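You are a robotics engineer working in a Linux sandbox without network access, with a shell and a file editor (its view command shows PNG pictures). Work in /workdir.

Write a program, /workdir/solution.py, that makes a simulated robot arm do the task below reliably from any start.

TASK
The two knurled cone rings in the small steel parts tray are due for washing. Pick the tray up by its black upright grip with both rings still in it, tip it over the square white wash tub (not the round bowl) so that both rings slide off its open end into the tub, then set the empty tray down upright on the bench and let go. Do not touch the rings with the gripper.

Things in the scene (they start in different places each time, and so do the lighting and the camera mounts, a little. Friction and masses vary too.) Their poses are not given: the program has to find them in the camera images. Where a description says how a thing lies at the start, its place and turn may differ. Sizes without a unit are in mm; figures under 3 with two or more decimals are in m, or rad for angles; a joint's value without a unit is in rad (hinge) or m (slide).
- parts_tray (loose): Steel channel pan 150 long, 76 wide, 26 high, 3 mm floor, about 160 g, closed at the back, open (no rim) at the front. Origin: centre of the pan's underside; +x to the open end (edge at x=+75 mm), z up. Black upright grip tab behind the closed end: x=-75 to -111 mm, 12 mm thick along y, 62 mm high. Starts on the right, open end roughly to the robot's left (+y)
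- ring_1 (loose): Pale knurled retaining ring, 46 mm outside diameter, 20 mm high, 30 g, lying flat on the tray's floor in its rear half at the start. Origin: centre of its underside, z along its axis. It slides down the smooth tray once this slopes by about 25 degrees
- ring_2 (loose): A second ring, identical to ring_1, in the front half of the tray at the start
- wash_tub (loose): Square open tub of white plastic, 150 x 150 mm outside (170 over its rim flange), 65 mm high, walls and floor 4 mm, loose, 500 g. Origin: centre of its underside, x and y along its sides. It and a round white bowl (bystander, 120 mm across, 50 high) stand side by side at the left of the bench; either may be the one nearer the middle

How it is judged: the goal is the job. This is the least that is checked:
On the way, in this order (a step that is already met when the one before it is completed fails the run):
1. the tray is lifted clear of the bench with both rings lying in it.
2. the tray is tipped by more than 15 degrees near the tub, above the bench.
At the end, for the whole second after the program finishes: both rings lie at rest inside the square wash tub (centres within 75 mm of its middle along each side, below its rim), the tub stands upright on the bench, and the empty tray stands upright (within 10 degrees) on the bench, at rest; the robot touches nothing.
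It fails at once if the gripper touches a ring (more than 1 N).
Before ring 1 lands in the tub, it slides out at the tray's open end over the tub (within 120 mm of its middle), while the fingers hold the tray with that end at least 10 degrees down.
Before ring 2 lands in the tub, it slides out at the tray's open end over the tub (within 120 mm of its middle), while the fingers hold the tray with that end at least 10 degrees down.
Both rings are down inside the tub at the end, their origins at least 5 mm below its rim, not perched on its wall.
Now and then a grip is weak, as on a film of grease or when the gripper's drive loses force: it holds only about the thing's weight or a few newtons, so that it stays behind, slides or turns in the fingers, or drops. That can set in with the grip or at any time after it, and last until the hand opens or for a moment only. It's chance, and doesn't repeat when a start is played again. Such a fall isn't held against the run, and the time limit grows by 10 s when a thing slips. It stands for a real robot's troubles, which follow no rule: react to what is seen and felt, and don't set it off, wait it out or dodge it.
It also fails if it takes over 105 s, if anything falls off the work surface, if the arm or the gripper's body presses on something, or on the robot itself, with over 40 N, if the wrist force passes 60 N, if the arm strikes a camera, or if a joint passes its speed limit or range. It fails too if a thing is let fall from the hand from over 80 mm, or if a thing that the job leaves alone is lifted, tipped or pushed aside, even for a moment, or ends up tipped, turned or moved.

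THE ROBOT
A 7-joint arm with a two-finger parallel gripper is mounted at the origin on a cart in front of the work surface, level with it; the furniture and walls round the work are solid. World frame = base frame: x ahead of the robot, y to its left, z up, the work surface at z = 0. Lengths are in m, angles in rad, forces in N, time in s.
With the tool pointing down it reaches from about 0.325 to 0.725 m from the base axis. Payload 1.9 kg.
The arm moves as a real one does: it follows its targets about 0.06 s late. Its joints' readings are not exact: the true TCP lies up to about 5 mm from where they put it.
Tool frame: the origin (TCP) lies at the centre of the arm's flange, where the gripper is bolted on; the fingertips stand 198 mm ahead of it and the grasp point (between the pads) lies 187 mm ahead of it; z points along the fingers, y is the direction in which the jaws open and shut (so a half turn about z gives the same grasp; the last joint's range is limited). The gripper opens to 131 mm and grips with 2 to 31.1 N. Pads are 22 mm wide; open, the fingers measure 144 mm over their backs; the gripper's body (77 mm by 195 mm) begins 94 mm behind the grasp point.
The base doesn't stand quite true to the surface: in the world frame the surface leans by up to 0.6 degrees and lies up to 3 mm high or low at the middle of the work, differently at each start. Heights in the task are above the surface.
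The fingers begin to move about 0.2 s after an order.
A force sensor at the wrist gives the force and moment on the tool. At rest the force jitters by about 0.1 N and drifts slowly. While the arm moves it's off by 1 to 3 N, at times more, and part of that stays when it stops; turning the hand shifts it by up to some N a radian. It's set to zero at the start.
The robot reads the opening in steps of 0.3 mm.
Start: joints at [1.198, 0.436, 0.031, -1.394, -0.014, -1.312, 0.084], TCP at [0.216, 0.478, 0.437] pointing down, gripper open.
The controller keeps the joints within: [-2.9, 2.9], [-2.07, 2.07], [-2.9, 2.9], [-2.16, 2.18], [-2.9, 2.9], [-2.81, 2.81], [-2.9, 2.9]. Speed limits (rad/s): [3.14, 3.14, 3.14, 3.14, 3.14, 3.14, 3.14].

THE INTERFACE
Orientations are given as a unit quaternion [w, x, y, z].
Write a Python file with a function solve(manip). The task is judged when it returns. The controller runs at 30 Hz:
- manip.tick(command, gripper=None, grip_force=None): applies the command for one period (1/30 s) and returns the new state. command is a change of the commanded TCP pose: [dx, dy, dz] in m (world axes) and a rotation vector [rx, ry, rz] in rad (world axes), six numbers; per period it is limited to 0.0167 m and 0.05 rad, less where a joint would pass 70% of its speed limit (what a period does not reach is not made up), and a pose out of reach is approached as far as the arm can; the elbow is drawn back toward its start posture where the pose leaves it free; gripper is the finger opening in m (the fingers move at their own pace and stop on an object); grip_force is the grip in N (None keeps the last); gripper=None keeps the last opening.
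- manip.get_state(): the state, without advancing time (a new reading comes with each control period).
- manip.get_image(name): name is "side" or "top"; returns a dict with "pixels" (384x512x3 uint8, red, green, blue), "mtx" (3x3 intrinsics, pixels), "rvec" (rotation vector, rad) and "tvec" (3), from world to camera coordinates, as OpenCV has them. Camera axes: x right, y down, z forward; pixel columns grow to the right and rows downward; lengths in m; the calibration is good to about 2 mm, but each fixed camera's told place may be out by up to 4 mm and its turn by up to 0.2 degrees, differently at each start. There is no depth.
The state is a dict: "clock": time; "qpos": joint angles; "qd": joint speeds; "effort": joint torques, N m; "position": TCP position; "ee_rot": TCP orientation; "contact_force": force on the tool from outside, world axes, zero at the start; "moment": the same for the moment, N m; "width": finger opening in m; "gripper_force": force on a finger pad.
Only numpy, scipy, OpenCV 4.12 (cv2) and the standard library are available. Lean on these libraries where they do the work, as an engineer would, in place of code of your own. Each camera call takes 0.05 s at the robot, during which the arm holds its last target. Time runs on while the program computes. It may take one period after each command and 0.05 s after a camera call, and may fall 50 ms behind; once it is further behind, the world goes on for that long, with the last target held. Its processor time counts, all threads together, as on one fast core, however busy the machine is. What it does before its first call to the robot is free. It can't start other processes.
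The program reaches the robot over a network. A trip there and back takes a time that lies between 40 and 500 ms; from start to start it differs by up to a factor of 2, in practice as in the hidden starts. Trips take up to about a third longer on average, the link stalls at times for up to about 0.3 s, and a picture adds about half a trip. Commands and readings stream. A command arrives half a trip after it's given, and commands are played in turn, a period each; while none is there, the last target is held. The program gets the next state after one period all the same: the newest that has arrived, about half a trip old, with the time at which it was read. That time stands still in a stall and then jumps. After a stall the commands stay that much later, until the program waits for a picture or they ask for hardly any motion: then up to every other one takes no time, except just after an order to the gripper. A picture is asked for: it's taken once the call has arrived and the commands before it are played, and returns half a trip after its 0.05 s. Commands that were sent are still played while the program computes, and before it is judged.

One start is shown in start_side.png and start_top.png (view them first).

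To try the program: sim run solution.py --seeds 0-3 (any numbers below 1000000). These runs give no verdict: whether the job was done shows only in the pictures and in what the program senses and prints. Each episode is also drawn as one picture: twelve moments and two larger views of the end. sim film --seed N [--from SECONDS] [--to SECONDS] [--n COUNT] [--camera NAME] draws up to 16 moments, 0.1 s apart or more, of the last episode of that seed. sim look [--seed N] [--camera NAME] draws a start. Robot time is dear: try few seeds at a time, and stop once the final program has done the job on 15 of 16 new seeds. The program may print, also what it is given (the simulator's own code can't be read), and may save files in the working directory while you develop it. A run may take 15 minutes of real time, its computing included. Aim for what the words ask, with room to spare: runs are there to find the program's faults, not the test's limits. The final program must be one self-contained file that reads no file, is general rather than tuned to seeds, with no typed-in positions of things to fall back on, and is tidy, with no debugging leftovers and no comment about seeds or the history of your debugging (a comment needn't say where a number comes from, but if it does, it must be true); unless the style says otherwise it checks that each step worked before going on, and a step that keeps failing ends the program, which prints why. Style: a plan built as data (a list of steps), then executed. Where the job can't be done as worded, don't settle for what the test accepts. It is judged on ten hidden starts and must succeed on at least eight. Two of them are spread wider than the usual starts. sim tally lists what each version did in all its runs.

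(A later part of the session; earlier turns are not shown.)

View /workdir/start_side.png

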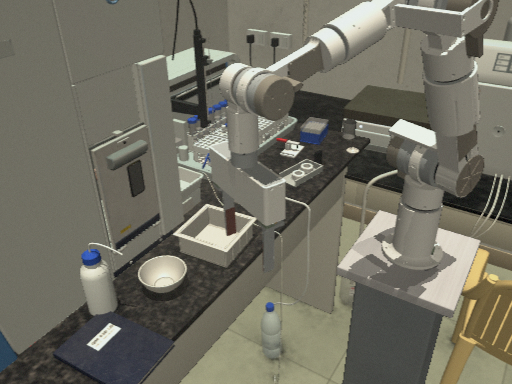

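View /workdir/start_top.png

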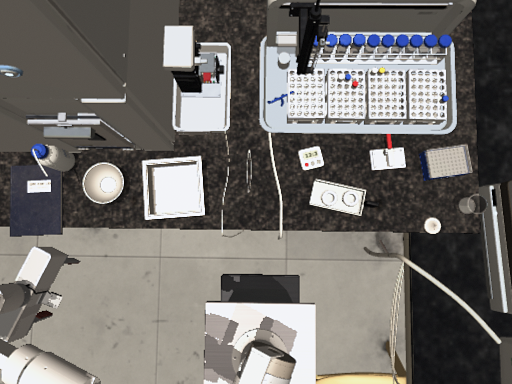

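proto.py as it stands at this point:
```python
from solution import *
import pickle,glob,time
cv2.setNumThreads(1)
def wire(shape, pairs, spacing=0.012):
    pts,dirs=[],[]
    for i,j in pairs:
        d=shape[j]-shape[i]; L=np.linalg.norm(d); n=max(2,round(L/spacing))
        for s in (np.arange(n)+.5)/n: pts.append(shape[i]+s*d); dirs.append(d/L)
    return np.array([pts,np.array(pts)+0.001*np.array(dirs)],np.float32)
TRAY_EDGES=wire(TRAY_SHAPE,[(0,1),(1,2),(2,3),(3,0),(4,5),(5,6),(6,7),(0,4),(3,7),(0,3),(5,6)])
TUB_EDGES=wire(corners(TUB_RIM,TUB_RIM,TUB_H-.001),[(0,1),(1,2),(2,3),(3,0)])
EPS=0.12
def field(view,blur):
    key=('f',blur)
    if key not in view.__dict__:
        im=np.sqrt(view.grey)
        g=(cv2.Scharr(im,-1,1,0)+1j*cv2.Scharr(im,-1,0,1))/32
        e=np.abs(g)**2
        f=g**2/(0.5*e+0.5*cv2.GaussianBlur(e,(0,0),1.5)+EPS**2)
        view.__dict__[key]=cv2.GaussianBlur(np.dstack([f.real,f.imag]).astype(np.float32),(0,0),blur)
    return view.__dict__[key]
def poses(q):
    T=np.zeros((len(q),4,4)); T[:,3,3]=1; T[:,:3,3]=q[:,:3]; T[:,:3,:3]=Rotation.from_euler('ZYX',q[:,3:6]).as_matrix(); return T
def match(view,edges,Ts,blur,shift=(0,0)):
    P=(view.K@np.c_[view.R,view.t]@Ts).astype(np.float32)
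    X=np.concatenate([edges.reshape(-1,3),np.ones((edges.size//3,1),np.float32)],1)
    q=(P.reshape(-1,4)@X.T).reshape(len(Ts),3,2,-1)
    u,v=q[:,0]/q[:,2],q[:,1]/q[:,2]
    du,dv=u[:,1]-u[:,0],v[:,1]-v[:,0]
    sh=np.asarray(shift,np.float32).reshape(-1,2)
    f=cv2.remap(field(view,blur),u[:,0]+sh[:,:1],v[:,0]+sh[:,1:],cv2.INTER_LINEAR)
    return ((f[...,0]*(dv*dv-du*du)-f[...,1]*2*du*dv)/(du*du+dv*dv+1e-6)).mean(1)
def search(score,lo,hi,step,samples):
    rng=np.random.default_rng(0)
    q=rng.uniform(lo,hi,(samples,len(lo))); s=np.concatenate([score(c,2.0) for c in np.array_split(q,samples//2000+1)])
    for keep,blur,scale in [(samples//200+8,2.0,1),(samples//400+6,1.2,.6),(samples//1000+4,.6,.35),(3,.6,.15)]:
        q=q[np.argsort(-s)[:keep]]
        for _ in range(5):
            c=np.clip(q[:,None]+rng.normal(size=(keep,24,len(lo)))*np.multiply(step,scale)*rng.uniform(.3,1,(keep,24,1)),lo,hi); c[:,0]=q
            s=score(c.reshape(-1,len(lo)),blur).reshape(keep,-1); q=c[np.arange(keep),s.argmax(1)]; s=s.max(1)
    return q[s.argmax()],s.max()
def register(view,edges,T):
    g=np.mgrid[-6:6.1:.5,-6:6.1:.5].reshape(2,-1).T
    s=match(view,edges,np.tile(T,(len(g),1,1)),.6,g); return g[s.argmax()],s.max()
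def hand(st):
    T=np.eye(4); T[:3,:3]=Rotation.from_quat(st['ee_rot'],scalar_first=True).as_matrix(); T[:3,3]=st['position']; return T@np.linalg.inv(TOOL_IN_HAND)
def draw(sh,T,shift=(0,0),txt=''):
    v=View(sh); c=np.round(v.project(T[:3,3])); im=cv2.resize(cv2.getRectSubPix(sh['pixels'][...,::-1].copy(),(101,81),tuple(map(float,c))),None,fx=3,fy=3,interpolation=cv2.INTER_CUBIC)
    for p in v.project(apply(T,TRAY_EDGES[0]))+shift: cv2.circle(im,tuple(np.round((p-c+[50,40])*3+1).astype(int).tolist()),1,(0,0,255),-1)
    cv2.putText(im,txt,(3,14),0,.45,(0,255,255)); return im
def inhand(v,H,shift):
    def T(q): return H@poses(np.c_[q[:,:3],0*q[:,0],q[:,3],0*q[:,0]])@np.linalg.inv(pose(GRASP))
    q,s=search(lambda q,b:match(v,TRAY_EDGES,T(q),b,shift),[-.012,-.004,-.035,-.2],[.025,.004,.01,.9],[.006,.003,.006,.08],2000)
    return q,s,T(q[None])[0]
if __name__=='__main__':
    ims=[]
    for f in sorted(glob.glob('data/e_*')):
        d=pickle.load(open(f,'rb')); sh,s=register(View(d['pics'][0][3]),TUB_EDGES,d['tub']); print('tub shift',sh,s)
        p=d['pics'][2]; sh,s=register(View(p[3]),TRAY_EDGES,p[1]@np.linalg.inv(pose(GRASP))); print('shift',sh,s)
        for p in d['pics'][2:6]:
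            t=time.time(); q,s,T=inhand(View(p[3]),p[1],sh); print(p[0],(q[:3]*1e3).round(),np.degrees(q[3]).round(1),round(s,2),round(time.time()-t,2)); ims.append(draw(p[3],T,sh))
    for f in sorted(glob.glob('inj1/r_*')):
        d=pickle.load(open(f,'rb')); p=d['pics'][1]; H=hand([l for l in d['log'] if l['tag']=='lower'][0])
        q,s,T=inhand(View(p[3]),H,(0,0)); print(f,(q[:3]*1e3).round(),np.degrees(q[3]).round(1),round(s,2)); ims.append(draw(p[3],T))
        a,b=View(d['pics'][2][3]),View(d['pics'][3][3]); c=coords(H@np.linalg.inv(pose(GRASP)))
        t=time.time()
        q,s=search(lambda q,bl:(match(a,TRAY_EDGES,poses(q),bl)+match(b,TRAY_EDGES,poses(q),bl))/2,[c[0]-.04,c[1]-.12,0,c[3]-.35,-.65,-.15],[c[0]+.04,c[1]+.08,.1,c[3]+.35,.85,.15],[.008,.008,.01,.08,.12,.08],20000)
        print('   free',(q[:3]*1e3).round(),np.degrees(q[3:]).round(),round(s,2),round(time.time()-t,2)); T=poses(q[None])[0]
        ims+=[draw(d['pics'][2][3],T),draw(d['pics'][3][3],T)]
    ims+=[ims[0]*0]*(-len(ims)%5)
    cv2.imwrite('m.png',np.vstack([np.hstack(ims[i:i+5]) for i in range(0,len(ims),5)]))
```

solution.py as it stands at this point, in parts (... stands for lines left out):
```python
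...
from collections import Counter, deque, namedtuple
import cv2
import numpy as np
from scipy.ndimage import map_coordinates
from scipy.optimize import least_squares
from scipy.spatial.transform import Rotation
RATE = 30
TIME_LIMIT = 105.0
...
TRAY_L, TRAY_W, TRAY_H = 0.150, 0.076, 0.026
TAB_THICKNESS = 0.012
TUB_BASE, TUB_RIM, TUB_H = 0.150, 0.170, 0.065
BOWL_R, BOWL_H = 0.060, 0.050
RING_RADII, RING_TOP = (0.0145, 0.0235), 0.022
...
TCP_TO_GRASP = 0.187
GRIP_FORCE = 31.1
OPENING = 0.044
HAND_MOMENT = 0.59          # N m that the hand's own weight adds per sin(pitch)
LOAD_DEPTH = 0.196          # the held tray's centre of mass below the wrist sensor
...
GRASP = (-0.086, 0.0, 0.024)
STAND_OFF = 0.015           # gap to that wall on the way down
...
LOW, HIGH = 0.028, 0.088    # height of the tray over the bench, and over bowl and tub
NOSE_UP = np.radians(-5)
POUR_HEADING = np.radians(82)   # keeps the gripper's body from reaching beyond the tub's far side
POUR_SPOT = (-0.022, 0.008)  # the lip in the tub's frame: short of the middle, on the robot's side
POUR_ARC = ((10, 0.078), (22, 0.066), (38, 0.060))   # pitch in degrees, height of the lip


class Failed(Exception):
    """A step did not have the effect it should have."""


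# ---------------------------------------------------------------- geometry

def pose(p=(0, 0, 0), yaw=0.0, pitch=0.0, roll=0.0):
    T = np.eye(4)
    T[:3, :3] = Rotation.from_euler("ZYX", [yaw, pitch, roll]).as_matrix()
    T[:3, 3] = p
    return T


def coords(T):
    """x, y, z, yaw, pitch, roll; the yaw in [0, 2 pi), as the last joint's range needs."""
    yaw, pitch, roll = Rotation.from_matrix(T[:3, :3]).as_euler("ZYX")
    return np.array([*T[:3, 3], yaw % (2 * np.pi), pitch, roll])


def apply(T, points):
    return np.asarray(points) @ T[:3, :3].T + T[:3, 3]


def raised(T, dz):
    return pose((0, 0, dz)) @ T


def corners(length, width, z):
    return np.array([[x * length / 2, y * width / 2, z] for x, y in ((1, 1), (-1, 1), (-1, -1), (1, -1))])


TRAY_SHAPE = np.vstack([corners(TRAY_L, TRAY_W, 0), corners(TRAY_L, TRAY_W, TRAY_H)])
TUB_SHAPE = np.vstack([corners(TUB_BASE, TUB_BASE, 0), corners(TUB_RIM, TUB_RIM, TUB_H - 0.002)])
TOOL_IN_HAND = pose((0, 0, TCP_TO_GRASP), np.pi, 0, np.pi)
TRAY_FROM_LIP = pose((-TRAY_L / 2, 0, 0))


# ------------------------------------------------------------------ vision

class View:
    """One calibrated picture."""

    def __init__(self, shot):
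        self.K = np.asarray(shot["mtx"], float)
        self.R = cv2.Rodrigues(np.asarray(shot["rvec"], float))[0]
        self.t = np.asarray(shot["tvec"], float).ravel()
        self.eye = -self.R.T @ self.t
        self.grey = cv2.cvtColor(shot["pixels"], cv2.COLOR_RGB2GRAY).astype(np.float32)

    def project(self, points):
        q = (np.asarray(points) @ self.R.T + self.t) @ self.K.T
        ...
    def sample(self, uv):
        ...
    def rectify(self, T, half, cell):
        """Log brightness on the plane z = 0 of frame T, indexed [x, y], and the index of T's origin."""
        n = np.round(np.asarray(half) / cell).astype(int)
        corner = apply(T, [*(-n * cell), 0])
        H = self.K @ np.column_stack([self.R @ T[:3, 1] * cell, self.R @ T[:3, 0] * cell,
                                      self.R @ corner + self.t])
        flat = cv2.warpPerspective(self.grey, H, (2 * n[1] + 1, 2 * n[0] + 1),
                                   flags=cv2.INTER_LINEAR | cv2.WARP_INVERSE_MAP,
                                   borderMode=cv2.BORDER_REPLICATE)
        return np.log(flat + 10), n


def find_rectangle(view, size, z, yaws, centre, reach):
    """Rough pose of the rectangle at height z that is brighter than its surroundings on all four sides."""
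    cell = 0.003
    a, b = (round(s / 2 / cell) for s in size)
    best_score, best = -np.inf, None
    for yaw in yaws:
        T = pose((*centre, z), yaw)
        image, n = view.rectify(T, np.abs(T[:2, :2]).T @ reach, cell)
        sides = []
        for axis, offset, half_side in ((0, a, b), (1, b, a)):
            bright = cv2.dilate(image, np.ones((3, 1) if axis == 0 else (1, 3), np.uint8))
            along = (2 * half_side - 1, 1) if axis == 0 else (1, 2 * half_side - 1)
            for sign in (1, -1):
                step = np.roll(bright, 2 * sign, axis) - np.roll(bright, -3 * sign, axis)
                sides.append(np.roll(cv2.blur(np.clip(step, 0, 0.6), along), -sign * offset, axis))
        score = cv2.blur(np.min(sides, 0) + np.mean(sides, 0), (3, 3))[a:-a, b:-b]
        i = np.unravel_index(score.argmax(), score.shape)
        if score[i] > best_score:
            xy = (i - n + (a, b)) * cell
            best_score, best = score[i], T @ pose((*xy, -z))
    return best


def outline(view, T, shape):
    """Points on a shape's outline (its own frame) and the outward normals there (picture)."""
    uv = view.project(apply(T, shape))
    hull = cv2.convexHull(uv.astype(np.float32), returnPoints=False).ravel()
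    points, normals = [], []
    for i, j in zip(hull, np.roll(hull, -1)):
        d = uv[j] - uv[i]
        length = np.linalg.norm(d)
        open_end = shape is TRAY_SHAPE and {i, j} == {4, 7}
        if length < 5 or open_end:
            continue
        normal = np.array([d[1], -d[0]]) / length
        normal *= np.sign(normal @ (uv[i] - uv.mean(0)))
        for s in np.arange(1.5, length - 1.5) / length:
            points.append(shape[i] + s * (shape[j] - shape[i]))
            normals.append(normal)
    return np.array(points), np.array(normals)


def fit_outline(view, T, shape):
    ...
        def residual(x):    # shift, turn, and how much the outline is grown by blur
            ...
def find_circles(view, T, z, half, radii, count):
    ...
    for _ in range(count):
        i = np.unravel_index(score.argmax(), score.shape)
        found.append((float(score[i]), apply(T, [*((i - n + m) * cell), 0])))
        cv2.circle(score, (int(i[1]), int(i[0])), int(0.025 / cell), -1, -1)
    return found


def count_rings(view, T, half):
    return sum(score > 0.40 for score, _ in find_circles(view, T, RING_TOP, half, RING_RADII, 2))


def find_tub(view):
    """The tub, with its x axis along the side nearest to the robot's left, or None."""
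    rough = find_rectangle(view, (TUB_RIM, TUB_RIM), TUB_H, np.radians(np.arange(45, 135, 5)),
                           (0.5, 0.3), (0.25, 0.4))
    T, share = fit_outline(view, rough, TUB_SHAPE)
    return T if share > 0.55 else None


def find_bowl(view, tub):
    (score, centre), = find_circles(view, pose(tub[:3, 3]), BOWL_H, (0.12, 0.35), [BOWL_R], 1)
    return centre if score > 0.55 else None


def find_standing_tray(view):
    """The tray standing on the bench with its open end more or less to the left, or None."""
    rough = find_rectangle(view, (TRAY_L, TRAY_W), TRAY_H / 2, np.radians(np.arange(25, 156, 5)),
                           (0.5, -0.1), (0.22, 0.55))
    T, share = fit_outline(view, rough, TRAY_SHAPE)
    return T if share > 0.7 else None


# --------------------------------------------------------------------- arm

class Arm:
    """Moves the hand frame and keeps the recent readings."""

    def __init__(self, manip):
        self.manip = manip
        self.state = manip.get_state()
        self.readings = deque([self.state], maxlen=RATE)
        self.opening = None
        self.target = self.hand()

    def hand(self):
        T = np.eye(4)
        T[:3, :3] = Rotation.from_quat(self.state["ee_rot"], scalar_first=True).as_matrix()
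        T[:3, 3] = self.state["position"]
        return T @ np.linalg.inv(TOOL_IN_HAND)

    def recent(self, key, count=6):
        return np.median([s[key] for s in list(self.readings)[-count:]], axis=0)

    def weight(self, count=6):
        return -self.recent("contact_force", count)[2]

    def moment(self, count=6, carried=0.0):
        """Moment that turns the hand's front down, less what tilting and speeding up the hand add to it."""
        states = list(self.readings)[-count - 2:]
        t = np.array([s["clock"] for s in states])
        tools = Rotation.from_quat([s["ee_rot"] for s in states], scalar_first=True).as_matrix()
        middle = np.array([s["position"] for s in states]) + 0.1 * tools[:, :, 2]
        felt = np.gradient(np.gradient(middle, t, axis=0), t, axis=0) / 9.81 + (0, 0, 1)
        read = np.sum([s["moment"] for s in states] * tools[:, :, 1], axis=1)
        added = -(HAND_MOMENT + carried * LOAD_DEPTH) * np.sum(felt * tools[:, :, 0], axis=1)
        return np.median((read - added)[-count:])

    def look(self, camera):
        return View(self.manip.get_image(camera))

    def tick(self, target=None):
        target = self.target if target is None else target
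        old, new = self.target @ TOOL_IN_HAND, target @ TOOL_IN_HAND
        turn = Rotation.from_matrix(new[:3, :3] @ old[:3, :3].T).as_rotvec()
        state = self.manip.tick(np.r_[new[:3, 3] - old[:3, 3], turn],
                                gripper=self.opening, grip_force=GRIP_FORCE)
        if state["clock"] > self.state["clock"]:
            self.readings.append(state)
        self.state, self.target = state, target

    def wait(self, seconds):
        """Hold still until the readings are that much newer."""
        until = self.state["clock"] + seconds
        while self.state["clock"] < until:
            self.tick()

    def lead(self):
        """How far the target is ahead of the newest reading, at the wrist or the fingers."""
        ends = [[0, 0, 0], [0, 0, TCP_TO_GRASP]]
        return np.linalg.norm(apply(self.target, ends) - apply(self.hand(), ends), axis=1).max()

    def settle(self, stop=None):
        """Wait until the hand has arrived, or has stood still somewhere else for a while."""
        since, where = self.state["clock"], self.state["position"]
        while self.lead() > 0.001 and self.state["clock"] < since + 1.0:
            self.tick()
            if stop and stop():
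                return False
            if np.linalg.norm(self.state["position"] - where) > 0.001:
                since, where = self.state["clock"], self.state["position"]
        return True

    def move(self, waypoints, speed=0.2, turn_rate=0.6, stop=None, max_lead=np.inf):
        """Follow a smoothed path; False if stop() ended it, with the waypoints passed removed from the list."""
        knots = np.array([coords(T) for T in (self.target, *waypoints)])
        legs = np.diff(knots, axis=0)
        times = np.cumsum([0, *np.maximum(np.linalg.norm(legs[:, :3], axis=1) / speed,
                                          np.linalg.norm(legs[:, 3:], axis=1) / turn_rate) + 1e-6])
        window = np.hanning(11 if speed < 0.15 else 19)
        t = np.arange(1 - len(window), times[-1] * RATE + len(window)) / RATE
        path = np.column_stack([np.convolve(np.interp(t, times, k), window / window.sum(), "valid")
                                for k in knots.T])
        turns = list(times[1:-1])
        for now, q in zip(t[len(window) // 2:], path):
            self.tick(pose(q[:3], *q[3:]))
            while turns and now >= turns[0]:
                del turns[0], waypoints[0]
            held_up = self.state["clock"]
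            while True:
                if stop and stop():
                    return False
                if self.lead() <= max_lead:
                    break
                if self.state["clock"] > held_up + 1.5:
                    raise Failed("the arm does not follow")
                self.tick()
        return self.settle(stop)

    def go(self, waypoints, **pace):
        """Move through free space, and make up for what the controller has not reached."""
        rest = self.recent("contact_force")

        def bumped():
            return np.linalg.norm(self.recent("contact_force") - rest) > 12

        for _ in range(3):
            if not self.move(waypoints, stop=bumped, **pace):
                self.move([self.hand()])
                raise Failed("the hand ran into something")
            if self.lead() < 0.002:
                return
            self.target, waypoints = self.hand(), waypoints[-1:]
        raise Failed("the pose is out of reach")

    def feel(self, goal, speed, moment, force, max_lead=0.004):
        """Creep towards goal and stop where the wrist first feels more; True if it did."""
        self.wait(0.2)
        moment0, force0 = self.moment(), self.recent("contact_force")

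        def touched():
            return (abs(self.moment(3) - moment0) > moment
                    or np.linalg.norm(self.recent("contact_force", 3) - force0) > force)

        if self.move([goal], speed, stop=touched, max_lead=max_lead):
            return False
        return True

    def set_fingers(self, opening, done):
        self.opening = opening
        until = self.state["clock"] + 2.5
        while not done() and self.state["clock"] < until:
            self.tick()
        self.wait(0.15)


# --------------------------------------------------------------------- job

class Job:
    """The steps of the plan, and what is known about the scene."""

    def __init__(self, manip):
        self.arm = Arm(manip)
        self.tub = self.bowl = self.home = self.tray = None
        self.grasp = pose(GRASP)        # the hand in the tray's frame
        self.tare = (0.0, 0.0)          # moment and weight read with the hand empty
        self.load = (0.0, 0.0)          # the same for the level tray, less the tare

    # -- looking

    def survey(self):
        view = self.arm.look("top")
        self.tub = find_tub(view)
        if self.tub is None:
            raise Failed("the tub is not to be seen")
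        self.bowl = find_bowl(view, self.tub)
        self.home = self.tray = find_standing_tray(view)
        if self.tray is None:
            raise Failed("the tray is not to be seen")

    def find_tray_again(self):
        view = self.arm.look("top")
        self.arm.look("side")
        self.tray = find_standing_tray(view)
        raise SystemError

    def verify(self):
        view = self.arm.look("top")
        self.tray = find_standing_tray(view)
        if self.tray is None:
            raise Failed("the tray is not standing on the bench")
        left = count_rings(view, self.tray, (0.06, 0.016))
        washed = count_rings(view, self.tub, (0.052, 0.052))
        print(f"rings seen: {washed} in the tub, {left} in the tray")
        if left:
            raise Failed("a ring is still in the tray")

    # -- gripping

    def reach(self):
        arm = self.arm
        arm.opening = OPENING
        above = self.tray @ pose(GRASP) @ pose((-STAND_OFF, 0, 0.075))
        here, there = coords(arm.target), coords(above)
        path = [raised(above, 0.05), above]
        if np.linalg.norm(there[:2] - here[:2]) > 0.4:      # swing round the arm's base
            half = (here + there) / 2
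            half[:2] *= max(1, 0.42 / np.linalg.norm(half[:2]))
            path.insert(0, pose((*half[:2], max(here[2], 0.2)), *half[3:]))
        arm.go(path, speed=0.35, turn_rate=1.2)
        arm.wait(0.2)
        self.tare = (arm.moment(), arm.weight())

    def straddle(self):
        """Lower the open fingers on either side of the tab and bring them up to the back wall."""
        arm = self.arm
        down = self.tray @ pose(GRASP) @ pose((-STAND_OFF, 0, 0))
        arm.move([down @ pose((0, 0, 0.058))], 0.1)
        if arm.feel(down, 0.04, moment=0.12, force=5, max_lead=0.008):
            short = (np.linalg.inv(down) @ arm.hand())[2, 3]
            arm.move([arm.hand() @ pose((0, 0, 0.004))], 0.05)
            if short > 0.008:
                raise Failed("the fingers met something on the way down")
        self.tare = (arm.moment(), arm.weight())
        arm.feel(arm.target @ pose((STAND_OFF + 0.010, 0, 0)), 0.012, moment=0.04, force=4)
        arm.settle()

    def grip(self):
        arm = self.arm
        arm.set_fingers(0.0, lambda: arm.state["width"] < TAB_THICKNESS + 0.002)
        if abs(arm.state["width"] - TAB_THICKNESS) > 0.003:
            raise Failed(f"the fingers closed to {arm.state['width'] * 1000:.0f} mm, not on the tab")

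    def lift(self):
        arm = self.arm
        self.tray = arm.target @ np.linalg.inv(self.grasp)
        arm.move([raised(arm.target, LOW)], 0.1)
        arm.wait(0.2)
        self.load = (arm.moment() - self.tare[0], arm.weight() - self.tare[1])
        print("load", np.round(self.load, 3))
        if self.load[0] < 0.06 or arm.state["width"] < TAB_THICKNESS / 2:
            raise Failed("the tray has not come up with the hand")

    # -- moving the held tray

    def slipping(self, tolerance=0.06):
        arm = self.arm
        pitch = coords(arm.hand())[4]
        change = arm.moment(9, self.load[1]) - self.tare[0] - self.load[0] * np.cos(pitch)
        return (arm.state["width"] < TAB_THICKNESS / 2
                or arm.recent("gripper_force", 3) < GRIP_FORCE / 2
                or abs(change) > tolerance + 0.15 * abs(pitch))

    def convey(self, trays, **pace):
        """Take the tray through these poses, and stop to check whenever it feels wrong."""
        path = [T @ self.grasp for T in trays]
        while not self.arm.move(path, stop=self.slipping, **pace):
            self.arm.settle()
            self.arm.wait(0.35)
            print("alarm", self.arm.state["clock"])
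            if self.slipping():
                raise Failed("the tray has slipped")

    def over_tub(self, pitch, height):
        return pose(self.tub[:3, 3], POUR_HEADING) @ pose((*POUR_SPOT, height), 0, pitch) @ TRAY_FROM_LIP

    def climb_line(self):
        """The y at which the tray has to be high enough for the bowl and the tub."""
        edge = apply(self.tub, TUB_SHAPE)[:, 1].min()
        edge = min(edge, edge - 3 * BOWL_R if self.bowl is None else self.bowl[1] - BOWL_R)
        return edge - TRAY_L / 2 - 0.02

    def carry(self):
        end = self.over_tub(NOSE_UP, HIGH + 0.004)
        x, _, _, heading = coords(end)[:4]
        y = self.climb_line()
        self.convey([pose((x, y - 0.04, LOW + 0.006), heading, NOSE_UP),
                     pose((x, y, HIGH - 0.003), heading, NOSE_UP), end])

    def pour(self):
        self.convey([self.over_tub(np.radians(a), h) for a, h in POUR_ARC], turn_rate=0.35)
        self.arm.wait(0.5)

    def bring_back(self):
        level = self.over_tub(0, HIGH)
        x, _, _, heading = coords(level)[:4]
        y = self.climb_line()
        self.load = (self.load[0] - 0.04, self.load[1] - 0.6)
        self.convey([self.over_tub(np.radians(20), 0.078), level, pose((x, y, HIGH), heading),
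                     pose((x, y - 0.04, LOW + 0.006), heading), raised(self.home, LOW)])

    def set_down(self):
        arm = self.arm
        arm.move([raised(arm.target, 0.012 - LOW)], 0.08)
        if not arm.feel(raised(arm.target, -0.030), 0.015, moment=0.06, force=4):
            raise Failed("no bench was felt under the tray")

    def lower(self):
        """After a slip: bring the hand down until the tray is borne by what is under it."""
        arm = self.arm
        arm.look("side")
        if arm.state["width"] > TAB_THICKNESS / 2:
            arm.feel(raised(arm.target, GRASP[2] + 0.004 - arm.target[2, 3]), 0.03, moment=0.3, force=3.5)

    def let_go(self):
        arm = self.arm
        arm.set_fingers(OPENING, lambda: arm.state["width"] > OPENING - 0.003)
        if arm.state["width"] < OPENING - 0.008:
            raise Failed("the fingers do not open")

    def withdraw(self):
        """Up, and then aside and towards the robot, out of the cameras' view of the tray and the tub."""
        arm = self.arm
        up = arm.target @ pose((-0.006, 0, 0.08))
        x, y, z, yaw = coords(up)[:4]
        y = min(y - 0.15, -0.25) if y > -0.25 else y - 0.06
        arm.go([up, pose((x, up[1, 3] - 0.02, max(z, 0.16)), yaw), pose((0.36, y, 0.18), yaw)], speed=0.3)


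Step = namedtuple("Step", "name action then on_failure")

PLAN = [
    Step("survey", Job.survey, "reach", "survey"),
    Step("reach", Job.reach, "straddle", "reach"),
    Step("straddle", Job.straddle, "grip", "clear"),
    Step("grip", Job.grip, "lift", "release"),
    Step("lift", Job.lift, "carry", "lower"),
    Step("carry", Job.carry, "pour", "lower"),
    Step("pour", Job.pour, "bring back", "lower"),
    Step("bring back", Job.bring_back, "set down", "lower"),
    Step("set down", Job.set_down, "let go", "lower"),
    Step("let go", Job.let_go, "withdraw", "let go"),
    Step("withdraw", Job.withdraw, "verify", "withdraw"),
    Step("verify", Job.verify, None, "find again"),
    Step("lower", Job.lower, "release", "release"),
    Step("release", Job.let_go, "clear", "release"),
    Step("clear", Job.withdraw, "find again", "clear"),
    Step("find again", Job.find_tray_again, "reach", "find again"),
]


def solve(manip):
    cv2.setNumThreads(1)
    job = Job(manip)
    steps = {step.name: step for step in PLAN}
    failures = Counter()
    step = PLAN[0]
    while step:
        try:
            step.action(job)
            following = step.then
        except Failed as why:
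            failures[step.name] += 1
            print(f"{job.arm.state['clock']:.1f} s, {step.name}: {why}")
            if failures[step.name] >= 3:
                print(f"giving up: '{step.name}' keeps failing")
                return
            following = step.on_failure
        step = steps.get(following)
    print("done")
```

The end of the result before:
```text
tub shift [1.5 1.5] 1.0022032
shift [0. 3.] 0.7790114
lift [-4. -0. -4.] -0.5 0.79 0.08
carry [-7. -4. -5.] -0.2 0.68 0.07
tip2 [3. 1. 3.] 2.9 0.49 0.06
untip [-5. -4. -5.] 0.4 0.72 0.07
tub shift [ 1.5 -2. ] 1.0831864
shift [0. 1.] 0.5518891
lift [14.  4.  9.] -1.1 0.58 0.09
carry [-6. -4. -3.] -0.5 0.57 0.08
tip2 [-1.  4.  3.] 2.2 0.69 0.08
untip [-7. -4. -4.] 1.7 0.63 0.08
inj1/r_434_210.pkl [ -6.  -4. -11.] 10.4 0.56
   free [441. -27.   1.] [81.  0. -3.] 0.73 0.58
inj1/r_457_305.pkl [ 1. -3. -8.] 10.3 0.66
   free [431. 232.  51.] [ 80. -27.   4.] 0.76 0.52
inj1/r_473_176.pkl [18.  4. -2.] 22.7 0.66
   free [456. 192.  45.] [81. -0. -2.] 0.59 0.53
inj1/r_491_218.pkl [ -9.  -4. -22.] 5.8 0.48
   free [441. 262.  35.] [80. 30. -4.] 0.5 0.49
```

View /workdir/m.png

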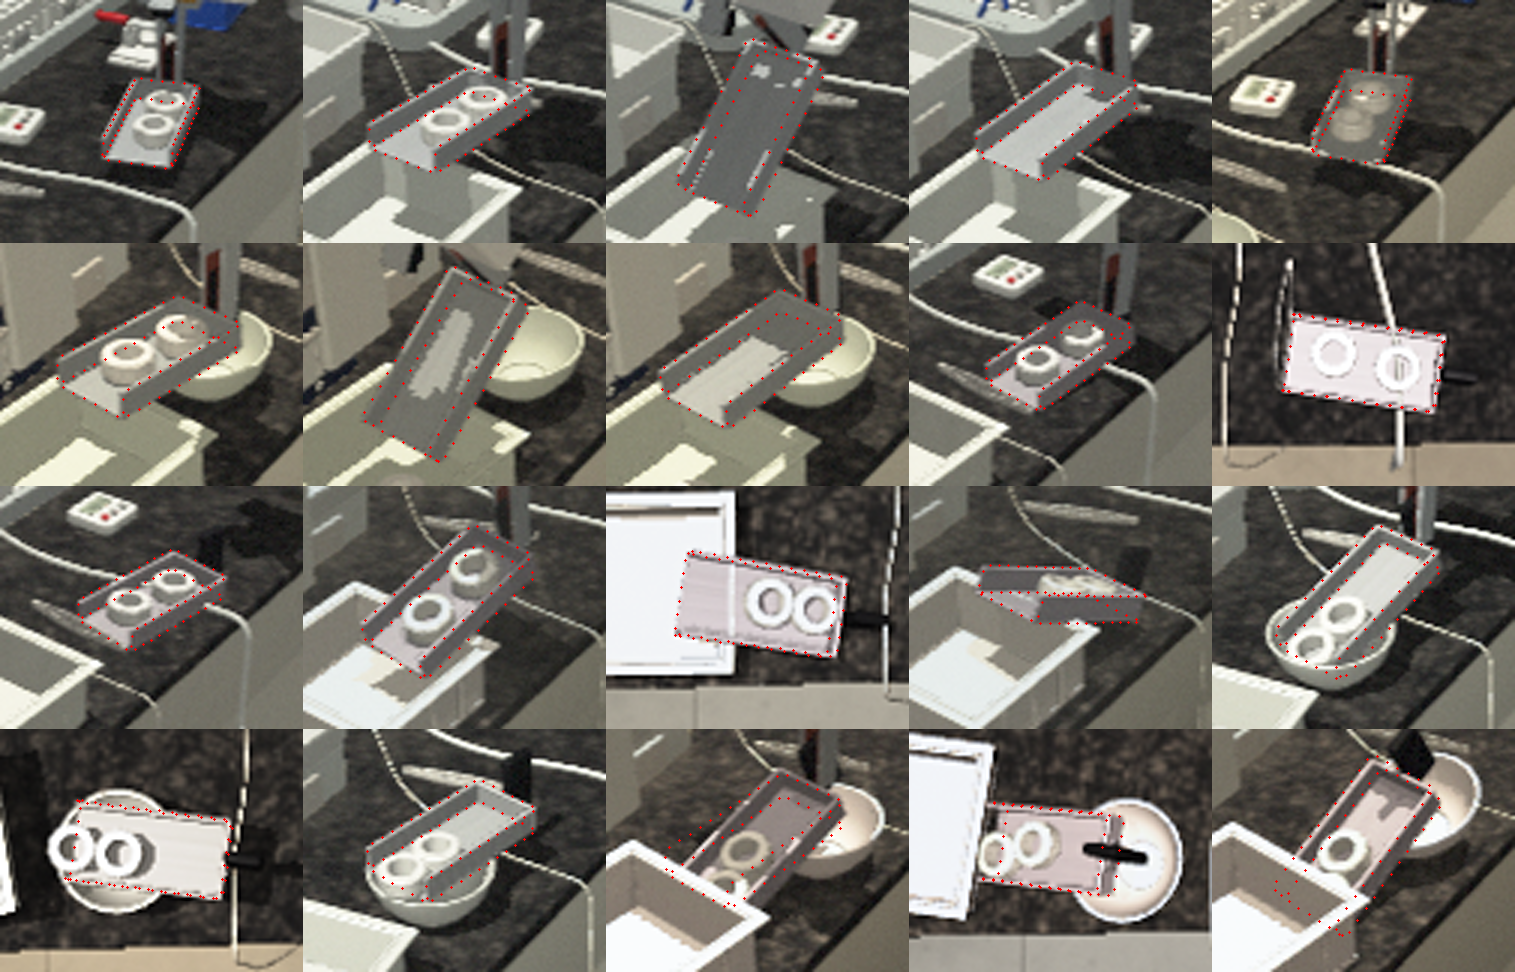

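```bash
cd /workdir; cat > edit.py <<'E'
s=open('solution.py').read()
def rep(a,b):
    global s
    assert s.count(a)==1,a
    s=s.replace(a,b)
def between(a,b,new):
    global s
    i=s.index(a); j=s.index(b,i) if b else len(s); s=s[:i]+new+s[j:]

between('RATE = 30','class Failed','''RATE = 30
MAX_TRIES = 3

# Things (m, N)
TRAY_L, TRAY_W, TRAY_H = 0.150, 0.076, 0.026
TAB_LENGTH, TAB_THICKNESS = 0.036, 0.012
TUB_BASE, TUB_RIM, TUB_H = 0.150, 0.170, 0.065
BOWL_R, BOWL_H = 0.060, 0.050
RING_RADII, RING_TOP = (0.0145, 0.0235), 0.022
RINGS_WEIGHT, RINGS_LEVER = 0.59, 0.07

# Gripper
TCP_TO_GRASP = 0.187
FINGER_CORNER = (0.011, 0.0, -0.011)    # front edge of the fingertips, in the hand frame
FIRM_GRIP, HINGE_GRIP = 31.1, 3.0       # N; the light one lets the tray turn between the pads
OPENING = 0.044
HAND_MOMENT = 0.59          # N m that the hand's own weight adds per sin(pitch)
LOAD_DEPTH = 0.196          # the held tray's centre of mass below the wrist sensor

# Grasp point in the tray's frame, with the fingers' edges against the back wall
GRASP = (-0.086, 0.0, 0.024)
STAND_OFF = 0.015           # gap to that wall on the way down

# The tray travels low and nose up, so that the rings stay in it should it sag or fall.
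LOW, HIGH = 0.026, 0.065    # height of its tail over the bench, and when passing bowl and tub
NOSE_UP = np.radians(-7)
MAX_SAG = np.radians(4)

# Pouring.  Heading and spot keep the gripper's body from reaching beyond the tub's far side.
POUR_HEADING = np.radians(82)
POUR_SPOT = (-0.022, 0.008)     # the lip, from the tub's middle: along the heading and across it
POUR_ARC = ((8, 0.077), (22, 0.066), (37, 0.058))   # pitch in degrees, height of the lip
STEEP_POUR = (46, 0.058)


''')
rep('''    """A step did not have the effect it should have."""
''','''    """A step did not have the effect it should have."""


class Hopeless(Exception):
    """The job can no longer be done."""
''')
rep('''def apply(T, points):''','''def poses(q):
    """One pose for each row x, y, z, yaw, pitch, roll."""
    T = np.tile(np.eye(4), (len(q), 1, 1))
    T[:, :3, :3] = Rotation.from_euler("ZYX", q[:, 3:]).as_matrix()
    T[:, :3, 3] = q[:, :3]
    return T


def apply(T, points):''')
rep('''TRAY_SHAPE = np.vstack(''','''def wireframe(vertices, pairs):
    """Points every 12 mm along these edges, and each of them moved on by 1 mm (homogeneous)."""
    points, onward = [], []
    for i, j in pairs:
        d = vertices[j] - vertices[i]
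        length = np.linalg.norm(d)
        n = round(length / 0.012)
        for s in (np.arange(n) + 0.5) / n:
            points.append([*(vertices[i] + s * d), 1])
            onward.append([*(vertices[i] + (s + 0.001 / length) * d), 1])
    return np.array(points + onward, np.float32)


TRAY_SHAPE = np.vstack(''')
rep('''TOOL_IN_HAND = ''','''TRAY_EDGES = wireframe(TRAY_SHAPE, [(0, 1), (1, 2), (2, 3), (3, 0), (4, 5), (5, 6), (6, 7), (0, 4), (3, 7),
                                    (3, 0), (5, 6)])    # lip and back wall count double
TUB_EDGES = wireframe(TUB_SHAPE, [(4, 5), (5, 6), (6, 7), (7, 4)])
TOOL_IN_HAND = ''')
rep('''        self.eye = -self.R.T @ self.t
''','')
rep('''astype(np.float32)

    def project''','''astype(np.float32)
        self.fields = {}

    def project''')
rep('''        return np.log(flat + 10), n
''','''        return np.log(flat + 10), n

    def edge_field(self, blur):
        """The direction of the edges (as twice their angle), nearly regardless of their contrast."""
        if blur not in self.fields:
            image = np.sqrt(self.grey)
            g = (cv2.Scharr(image, -1, 1, 0) + 1j * cv2.Scharr(image, -1, 0, 1)) / 32
            energy = np.abs(g) ** 2
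            f = g ** 2 / ((energy + cv2.GaussianBlur(energy, (0, 0), 1.5)) / 2 + 0.12 ** 2)
            self.fields[blur] = cv2.GaussianBlur(np.dstack([f.real, f.imag]).astype(np.float32), (0, 0), blur)
        return self.fields[blur]

    def match(self, edges, Ts, blur, shift=(0, 0)):
        """For each pose, how well the wireframe, moved by shift pixels, lies on the picture's edges."""
        P = (self.K @ np.column_stack([self.R, self.t]) @ Ts).astype(np.float32)
        q = (P.reshape(-1, 4) @ edges.T).reshape(len(Ts), 3, 2, -1)
        u, v = q[:, 0] / q[:, 2], q[:, 1] / q[:, 2]
        du, dv = u[:, 1] - u[:, 0], v[:, 1] - v[:, 0]
        shift = np.asarray(shift, np.float32).reshape(-1, 2)
        f = cv2.remap(self.edge_field(blur), u[:, 0] + shift[:, :1], v[:, 0] + shift[:, 1:], cv2.INTER_LINEAR)
        return ((f[..., 0] * (dv * dv - du * du) - f[..., 1] * 2 * du * dv) / (du * du + dv * dv + 1e-6)).mean(1)

    def offset(self, edges, T):
        """By how many pixels a thing known to be at T appears displaced (the calibration's error)."""
        shifts = np.mgrid[-6:6.1:0.5, -6:6.1:0.5].reshape(2, -1).T
        return shifts[self.match(edges, np.tile(T, (len(shifts), 1, 1)), 0.6, shifts).argmax()]
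''')
between('def count_rings','def find_tub','''def rings_in_tray(view, tray):
    return sum(score > 0.42 for score, _ in find_circles(view, tray, RING_TOP, (0.06, 0.016), RING_RADII, 2))


def tub_contents(view, tub):
    """The fine detail on the tub's floor, in cells of 2 mm."""
    image, _ = view.rectify(raised(tub, 0.015), (0.072, 0.072), 0.002)
    return np.abs(image - cv2.GaussianBlur(image, (0, 0), 2))


def rings_in_tub(contents, empty):
    """Ring-sized patches of detail that the empty tub did not have; rings may lie flat or on edge."""
    new = (contents - 1.5 * cv2.dilate(empty, np.ones((3, 3), np.uint8)) > 0.02).astype(np.float32)
    disc = cv2.getStructuringElement(cv2.MORPH_ELLIPSE, (27, 27)).astype(np.float32)
    count = 0
    for _ in range(2):
        _, share, _, where = cv2.minMaxLoc(cv2.filter2D(new, -1, disc / disc.sum(), borderType=cv2.BORDER_CONSTANT))
        count += share > 0.06
        cv2.circle(new, where, 16, 0, -1)
    return count


''')
between('def find_standing_tray','# ------------------------------------------------------------------',
'''def find_standing_tray(view, centre=(0.5, -0.2), reach=(0.25, 0.45)):
    """The tray standing on the bench with its open end more or less to the left, or None."""
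    rough = find_rectangle(view, (TRAY_L, TRAY_W), TRAY_H / 2, np.radians(np.arange(25, 156, 5)), centre, reach)
    T, share = fit_outline(view, rough, TRAY_SHAPE)
    return T if share > 0.7 else None


def maximise(score, low, high, step, samples):
    """Random search in a box, then local climbs on ever sharper edges; score(rows, blur) is vectorised."""
    rng = np.random.default_rng(0)
    q = rng.uniform(low, high, (samples, len(low)))
    s = np.concatenate([score(part, 2.0) for part in np.array_split(q, samples // 2000)])
    for keep, blur, scale in ((samples // 200 + 8, 2.0, 1.0), (samples // 400 + 6, 1.2, 0.6),
                              (samples // 1000 + 4, 0.6, 0.35), (3, 0.6, 0.15)):
        q = q[np.argsort(-s)[:keep]]
        for _ in range(5):
            jitter = rng.normal(size=(keep, 24, len(low))) * rng.uniform(0.3, 1, (keep, 24, 1))
            jitter[:, 0] = 0
            tries = np.clip(q[:, None] + jitter * step * scale, low, high)
            s = score(tries.reshape(-1, len(low)), blur).reshape(keep, -1)
            q, s = tries[np.arange(keep), s.argmax(1)], s.max(1)
    return q[s.argmax()], s.max()


def find_loose_tray(top, side, side_offset, near):
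    """The tray lying anyhow (on the bench, the bowl or the tub) near a pose, or None."""
    def score(q, blur):
        Ts = poses(q)
        return (top.match(TRAY_EDGES, Ts, blur) + side.match(TRAY_EDGES, Ts, blur, side_offset)) / 2

    x, y, _, yaw = coords(near)[:4]
    q, best = maximise(score, [x - 0.05, y - 0.14, -0.003, yaw - 0.45, -0.7, -0.15],
                       [x + 0.05, y + 0.14, 0.10, yaw + 0.45, 0.85, 0.15],
                       [0.008, 0.008, 0.01, 0.08, 0.12, 0.08], 40000)
    return pose(q[:3], *q[3:]) if best > 0.40 else None


def find_held_tray(side, side_offset, hand):
    """The tray between the pads, where it can turn about the fingertips and slide, or None."""
    def trays(q):
        moves = np.zeros((len(q), 6))
        moves[:, [0, 2, 4]] = q[:, :3]
        return hand @ pose(FINGER_CORNER) @ poses(moves) @ pose(-np.add(GRASP, FINGER_CORNER))

    def score(q, blur):
        return side.match(TRAY_EDGES, trays(q), blur, side_offset + q[:, 3:])

    q, best = maximise(score, [-0.004, -0.030, -0.2, -1.5, -1.5], [0.004, 0.004, 0.9, 1.5, 1.5],
                       [0.003, 0.006, 0.08, 1, 1], 2000)
    return trays(q[None])[0] if best > 0.33 else None


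''')
rep("self.opening = None\n","self.opening, self.grip_force = None, FIRM_GRIP\n")
rep("grip_force=GRIP_FORCE","grip_force=self.grip_force")
rep('''        self.target = self.hand()

    def hand''','''        self.target = self.hand()
        self.wait(0.3)

    def hand''')
between('    def moment(self','    def look(','''    def moments(self, count, carried=0.0):
        """The last moments that turn the hand's front down, less what tilting and speeding up add to
        them, and the hand's accelerations in g."""
        states = list(self.readings)[-count - 2:]
        t = np.array([s["clock"] for s in states])
        tools = Rotation.from_quat([s["ee_rot"] for s in states], scalar_first=True).as_matrix()
        middle = np.array([s["position"] for s in states]) + 0.1 * tools[:, :, 2]
        pull = np.gradient(np.gradient(middle, t, axis=0), t, axis=0) / 9.81
        read = np.sum([s["moment"] for s in states] * tools[:, :, 1], axis=1)
        added = -(HAND_MOMENT + carried * LOAD_DEPTH) * np.sum((pull + (0, 0, 1)) * tools[:, :, 0], axis=1)
        return (read - added)[-count:], np.linalg.norm(pull, axis=1)

    def moment(self, count=6, carried=0.0):
        return np.median(self.moments(count, carried)[0])

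''')
rep('''        if self.move([goal], speed, stop=touched, max_lead=max_lead):
            return False
        return True
''','''        return not self.move([goal], speed, stop=touched, max_lead=max_lead)
''')
between('class Job:',None,'''class Job:
    """The steps of the plan, and what is known about the scene."""

    def __init__(self, manip):
        self.arm = Arm(manip)
        self.tub = self.bowl = self.empty_tub = None
        self.tray = self.home = None    # where the tray was last known to be, and where it was first taken
        self.grasp = pose(GRASP)        # the hand in the tray's frame
        self.side_offset = None         # the side camera's error against the top camera, in pixels
        self.hand_offset = None         # the same against the arm
        self.tare = (0.0, 0.0)          # moment and weight read with the hand empty
        self.load = (0.0, 0.0)          # what the level tray adds to them
        self.poured = False

    # -- looking

    def survey(self):
        top = self.arm.look("top")
        self.tub, self.tray = find_tub(top), find_standing_tray(top)
        if self.tub is None or self.tray is None:
            raise Failed(f"the {'tub' if self.tub is None else 'tray'} is not to be seen")
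        self.bowl = find_bowl(top, self.tub)
        self.empty_tub = tub_contents(top, self.tub)
        self.side_offset = self.arm.look("side").offset(TUB_EDGES, self.tub)

    def find_again(self):
        """Locate the tray after letting go of it; it may have knocked the tub or the bowl."""
        top, side = self.arm.look("top"), self.arm.look("side")
        tub = find_tub(top)
        self.tub = self.tub if tub is None else tub
        bowl = find_bowl(top, self.tub)
        self.bowl = self.bowl if bowl is None else bowl
        tray = find_loose_tray(top, side, self.side_offset, self.tray)
        if tray is None or self.stands(tray):
            standing = find_standing_tray(top, (self.tray if tray is None else tray)[:2, 3], (0.16, 0.25))
            tray = tray if standing is None else standing
        if tray is None:
            raise Failed("the tray is not to be seen")
        self.tray = tray
        if rings_in_tray(top, tray):
            self.poured = False

    @staticmethod
    def stands(tray):
        return tray[2, 3] < 0.012 and tray[2, 2] > np.cos(np.radians(6))

    def verify(self):
        if not self.stands(self.tray):
            raise Failed("the tray is not standing on the bench")
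        top = self.arm.look("top")
        if rings_in_tray(top, self.tray):
            raise Failed("the tray is not empty")
        count = rings_in_tub(tub_contents(top, self.tub), self.empty_tub)
        if count < 2 and not self.poured:
            raise Failed("the rings are not in the tub")
        if count < 2:
            raise Hopeless(f"the tray is empty, but only {count} of the rings can be made out in the tub")

    def held_tray(self):
        """The tray as the side camera sees it in the hand, and by how much it has turned there."""
        hand = self.arm.hand()
        self.tray = hand @ np.linalg.inv(self.grasp)
        if self.arm.state["width"] < TAB_THICKNESS / 2:
            raise Failed("the tray has dropped out of the fingers")
        if self.arm.recent("gripper_force") < FIRM_GRIP / 2:
            raise Failed("the grip has lost its force")
        side = self.arm.look("side")
        seen = find_held_tray(side, self.hand_offset, hand)
        if seen is None:
            raise Failed("the tray is not to be seen in the hand")
        return side, seen, coords(np.linalg.inv(self.tray) @ seen)[4]

    def check_hold(self):
        side, seen, sag = self.held_tray()
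        if abs(sag) > MAX_SAG:
            raise Failed(f"the tray has turned by {np.degrees(sag):.0f} degrees in the fingers")
        if self.load_error(self.arm.moment(6, self.load[1])) > 0.07:
            raise Failed("the tray does not hang freely from the hand")
        return side, seen

    # -- gripping

    def reach(self):
        arm = self.arm
        arm.opening = OPENING
        self.grasp = pose(GRASP)
        above = self.tray @ self.grasp @ pose((-STAND_OFF, 0, 0.07))
        here, there = coords(arm.target), coords(above)
        path = [raised(above, 0.05), above]
        if np.linalg.norm(there[:2] - here[:2]) > 0.4:      # swing round the arm's base
            half = (here + there) / 2
            half[:2] *= max(1, 0.42 / np.linalg.norm(half[:2]))
            path.insert(0, pose((*half[:2], max(here[2], 0.2)), *half[3:]))
        arm.go(path, speed=0.35, turn_rate=1.2)

    def straddle(self):
        """Lower the open fingers on either side of the tab and bring them up to the back wall."""
        arm = self.arm
        down = self.tray @ self.grasp @ pose((-STAND_OFF, 0, 0))
        if arm.feel(down, 0.04, moment=0.12, force=5, max_lead=0.008):
            arm.move([arm.hand() @ pose((0, 0, 0.004))], 0.05)
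            short = (np.linalg.inv(down) @ arm.target)[2, 3]
            if short > 0.016:
                raise Failed("the fingers met something on the way down")
        arm.wait(0.1)
        self.tare = (arm.moment(), arm.weight())
        arm.feel(arm.target @ pose((STAND_OFF + 0.010, 0, 0)), 0.012, moment=0.04, force=4)
        arm.settle()

    def grip(self):
        arm = self.arm
        arm.grip_force = FIRM_GRIP
        arm.set_fingers(0.0, lambda: arm.state["width"] < TAB_THICKNESS + 0.002)
        if abs(arm.state["width"] - TAB_THICKNESS) > 0.003:
            raise Failed(f"the fingers closed to {arm.state['width'] * 1000:.0f} mm, not on the tab")
        self.tray = arm.target @ np.linalg.inv(self.grasp)
        self.home = self.tray if self.home is None else self.home
        self.hand_offset = arm.look("side").offset(TRAY_EDGES, self.tray)

    def lift(self):
        """Bring the tray into its travelling attitude, from wherever it is, and weigh it."""
        arm = self.arm
        x, y, _, heading, pitch, _ = coords(self.tray @ np.linalg.inv(TRAY_FROM_LIP))
        if pitch > MAX_SAG:
            y -= 0.012      # free the lip from whatever it has run up against
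        height = HIGH if y > self.obstacle_line() - 0.015 else LOW
        goal = self.travelling(x, y, heading, height) @ self.grasp
        arm.move([raised(goal, max(0, arm.target[2, 3] - goal[2, 3]) / 2), goal], 0.1, 0.5)
        arm.wait(0.2)
        weight = np.clip(arm.weight() - self.tare[1], 1.2, 3.0)
        self.load = (arm.moment(6, weight) - self.tare[0], weight)
        if self.load[0] < 0.04:
            raise Failed("the tray has not come up with the hand")
        self.check_hold()

    def reassess(self):
        """After a slip that may be over: take the tray as it now sits in the fingers."""
        _, self.tray, _ = self.held_tray()
        self.grasp = np.linalg.inv(self.tray) @ self.arm.hand()
        if abs(coords(self.grasp)[4]) > np.radians(32) or self.grasp[2, 3] > GRASP[2] + 0.022:
            raise Failed("too little of the tab is left between the pads")

    # -- moving the held tray

    def load_error(self, moment):
        """How far a moment is from that of the freely held tray, allowing for rings that slide."""
        pitch = coords(self.arm.hand() @ np.linalg.inv(self.grasp))[4]
        return np.abs(moment - self.tare[0] - self.load[0] * np.cos(pitch)) - 0.15 * max(pitch, 0)

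    def feels_wrong(self):
        arm = self.arm
        moments, pull = arm.moments(7, self.load[1])
        errors = self.load_error(moments)
        return (arm.state["width"] < TAB_THICKNESS / 2
                or arm.state["gripper_force"] < FIRM_GRIP / 2
                or np.median(errors) > 0.07 + 0.2 * pull.max()
                or errors[-2:].min() > 0.07 + 0.5 * pull.max())

    def convey(self, trays, speed=0.17, turn_rate=0.6):
        """Take the tray through these poses; stop and look whenever it feels wrong, and at the end."""
        path = [T @ self.grasp for T in trays]
        for _ in range(6):
            arrived = self.arm.move(path, speed, turn_rate, stop=self.feels_wrong)
            self.arm.settle()
            self.arm.wait(0.1 if arrived else 0.35)
            seen = self.check_hold()
            if arrived:
                return seen
        raise Failed("the load on the wrist keeps changing")

    @staticmethod
    def travelling(x, y, heading, height):
        """The tray, nose up, with its lip over x, y and its tail at that height."""
        rise = (TRAY_L + TAB_LENGTH) * np.sin(-NOSE_UP)
        return pose((x, y, height + rise), heading, NOSE_UP) @ TRAY_FROM_LIP

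    def pour_spot(self):
        return apply(pose(self.tub[:3, 3], POUR_HEADING), [*POUR_SPOT, 0])[:2]

    def over_tub(self):
        return self.travelling(*self.pour_spot(), POUR_HEADING, HIGH)

    def tipped(self, degrees, height):
        return pose((*self.pour_spot(), height), POUR_HEADING, np.radians(degrees)) @ TRAY_FROM_LIP

    def obstacle_line(self):
        """The y at which the bowl or the tub begins."""
        edge = apply(self.tub, TUB_SHAPE)[:, 1].min()
        return min(edge, edge - 3 * BOWL_R if self.bowl is None else self.bowl[1] - BOWL_R)

    def ramp(self):
        """The tray just short of bowl and tub: low, and high enough to pass over them."""
        x, y = self.pour_spot()[0], self.obstacle_line()
        return self.travelling(x, y - 0.05, POUR_HEADING, LOW), self.travelling(x, y - 0.025, POUR_HEADING, HIGH)

    def approach(self):
        foot, _ = self.ramp()
        if self.tray[1, 3] < foot[1, 3]:
            self.convey([foot], speed=0.15)

    def cross(self):
        _, top = self.ramp()
        if self.tray[1, 3] > top[1, 3]:
            top = raised(self.tray, max(0, top[2, 3] - self.tray[2, 3]))
        self.convey([top, self.over_tub()])

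    def pour(self):
        for arc in (POUR_ARC, [STEEP_POUR]):
            side, seen = self.convey([self.tipped(*stage) for stage in arc], turn_rate=0.35)
            if not rings_in_tray(side, seen):
                self.poured = True
                self.load = (self.load[0] - RINGS_WEIGHT * RINGS_LEVER, self.load[1] - RINGS_WEIGHT)
                return
        raise Failed("a ring stays in the tray")

    def untip(self):
        self.convey([self.tipped(*stage) for stage in POUR_ARC[-2::-1]] + [self.over_tub()])

    def bring_back(self):
        foot, top = self.ramp()
        path = [T for T in (top, foot) if self.home[1, 3] < T[1, 3] < self.tray[1, 3]]
        self.convey(path + [raised(self.home, LOW + 0.004)])

    def set_down(self):
        arm = self.arm
        if not arm.feel(raised(self.home, -0.012) @ self.grasp, 0.025, moment=0.06, force=4, max_lead=0.005):
            raise Failed("no bench was felt under the tray")
        arm.move([arm.hand()], 0.05)

    def lower(self):
        """After a slip: bring the hand down until the tray is borne by what is under it."""
        arm = self.arm
        self.tray = arm.hand() @ np.linalg.inv(self.grasp)
        if arm.state["width"] < TAB_THICKNESS / 2:
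            return
        if coords(arm.target)[4] > MAX_SAG:     # tipped over the tub
            arm.feel(self.over_tub() @ pose(GRASP), 0.06, moment=np.inf, force=6, max_lead=0.015)
        x, y, z, heading = coords(arm.target)[:4]
        rear_half = apply(pose((x, y, 0), heading), np.outer(np.linspace(-0.03, 0.10, 8), (1, 0, 0)))
        on_bowl = self.bowl is not None and np.linalg.norm(rear_half - self.bowl, axis=1).min() < BOWL_R
        goal = raised(arm.target, min(0, BOWL_H * on_bowl + GRASP[2] + 0.004 - z))
        if arm.feel(goal, 0.03, moment=0.08, force=3):
            arm.grip_force = HINGE_GRIP
            arm.wait(0.5)
            arm.feel(goal, 0.03, moment=np.inf, force=5, max_lead=0.006)
        self.tray = arm.hand() @ np.linalg.inv(self.grasp)

    def let_go(self):
        arm = self.arm
        arm.set_fingers(OPENING, lambda: arm.state["width"] > OPENING - 0.003)
        arm.grip_force = FIRM_GRIP
        if arm.state["width"] < OPENING - 0.008:
            raise Failed("the fingers do not open")

    def withdraw(self):
        """Off the tab, then up and aside, out of the cameras' view of the tray and the tub."""
        up = self.arm.target @ pose((-0.006, 0, 0.07))
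        x, y, z, heading = coords(up)[:4]
        z = max(z + 0.02, 0.17)
        self.arm.go([up, pose((x, y, z), heading), pose((0.36, min(y - 0.07, -0.33), z), np.pi / 2)], speed=0.3)


# -------------------------------------------------------------------- plan

# A step with with_rings set is passed over once the tray has been emptied.
Step = namedtuple("Step", "name action then on_failure with_rings", defaults=[False])

PLAN = [
    Step("survey", Job.survey, "reach", "survey"),
    Step("reach", Job.reach, "straddle", "withdraw"),
    Step("straddle", Job.straddle, "grip", "withdraw"),
    Step("grip", Job.grip, "lift", "let go"),
    Step("lift", Job.lift, "approach", "lower"),
    Step("approach", Job.approach, "cross", "lower", with_rings=True),
    Step("cross", Job.cross, "pour", "reassess", with_rings=True),
    Step("pour", Job.pour, "untip", "reassess", with_rings=True),
    Step("untip", Job.untip, "bring back", "reassess"),
    Step("bring back", Job.bring_back, "set down", "reassess"),
    Step("set down", Job.set_down, "let go", "lower"),
    Step("let go", Job.let_go, "withdraw", "let go"),
    Step("withdraw", Job.withdraw, "find again", "withdraw"),
    Step("find again", Job.find_again, "verify", "find again"),
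    Step("verify", Job.verify, None, "reach"),
    # Only after a slip
    Step("reassess", Job.reassess, "lift", "lower"),
    Step("lower", Job.lower, "let go", "let go"),
]


def solve(manip):
    cv2.setNumThreads(1)
    job = Job(manip)
    steps = {step.name: step for step in PLAN}
    failures = Counter()
    step = PLAN[0]
    try:
        while step:
            try:
                if not (step.with_rings and job.poured):
                    step.action(job)
                step = steps.get(step.then)
            except Failed as why:
                print(f"{job.arm.state['clock']:.1f} s, {step.name}: {why}")
                failures[step.name] += 1
                if failures[step.name] >= MAX_TRIES:
                    raise Hopeless(f"'{step.name}' keeps failing") from why
                step = steps[step.on_failure]
    except Hopeless as why:
        print(f"stopped: {why}")
    else:
        print("done: both rings are in the tub and the empty tray stands on the bench")
''')
rep('''    def untip(self):
        self.convey([self.tipped(*stage) for stage in POUR_ARC[-2::-1]] + [self.over_tub()])
''','''    def untip(self):
        if coords(self.tray)[4] > MAX_SAG:
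            self.convey([self.tipped(*stage) for stage in POUR_ARC[-2::-1]] + [self.over_tub()])
''')
open('solution.py','w').write(s)
E
python3 edit.py; cat > alarm.py <<'E'
import pickle,glob,sys
from solution import *
class F:
    def get_state(s): return s.st
    def tick(s,*a,**k): s.st=dict(s.st,clock=s.st['clock']+.1); return s.st
for f in sys.argv[1:]:
    L=pickle.load(open(f,'rb'))['log']; m=F(); m.st=L[0]; j=Job(m); a=j.arm; out=[]; prev=''; last=-9
    for l in L:
        if l['clock']<=a.state['clock']: continue
        tag=l['tag']
        if prev in('down',) and tag!=prev or (tag=='straddle' and l['position'][2]>.22): j.tare=(a.moment(),a.weight())
        if prev=='lift' and tag!=prev: w=a.weight()-j.tare[1]; j.load=(a.moment(6,w)-j.tare[0],w)
        if prev in('tip2','pour') and tag!=prev: j.load=(j.load[0]-.041,j.load[1]-.59)
        a.state=dict(l,gripper_force=31); a.readings.append(l); prev=tag
        if tag in('carry','tip','tip2','untip','back','pour','approach','cross','bring back') and j.feels_wrong():
            if l['clock']>last+.8: out.append((tag,l['clock']))
            last=l['clock']
    print(f,out,'weak from',[l['clock'] for l in L if l['width']<.013 and 1<l['gripper_force']<5 and l['tag'] in('carry','pour')][:1])
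E
python3 alarm.py data/e_* inj1/*
```

```text
data/e_442_150.pkl [('carry', 16.325), ('back', 28.6917)] weak from []
data/e_454_89.pkl [('carry', 15.8083), ('back', 27.0417)] weak from []
inj1/r_434_210.pkl [('carry', 14.6667)] weak from [14.6417]
inj1/r_457_305.pkl [('carry', 16.2917), ('pour', 19.4917)] weak from [19.4583]
inj1/r_473_176.pkl [('carry', 15.9167)] weak from [15.9]
inj1/r_491_218.pkl [('carry', 17.825)] weak from [17.7917]
```

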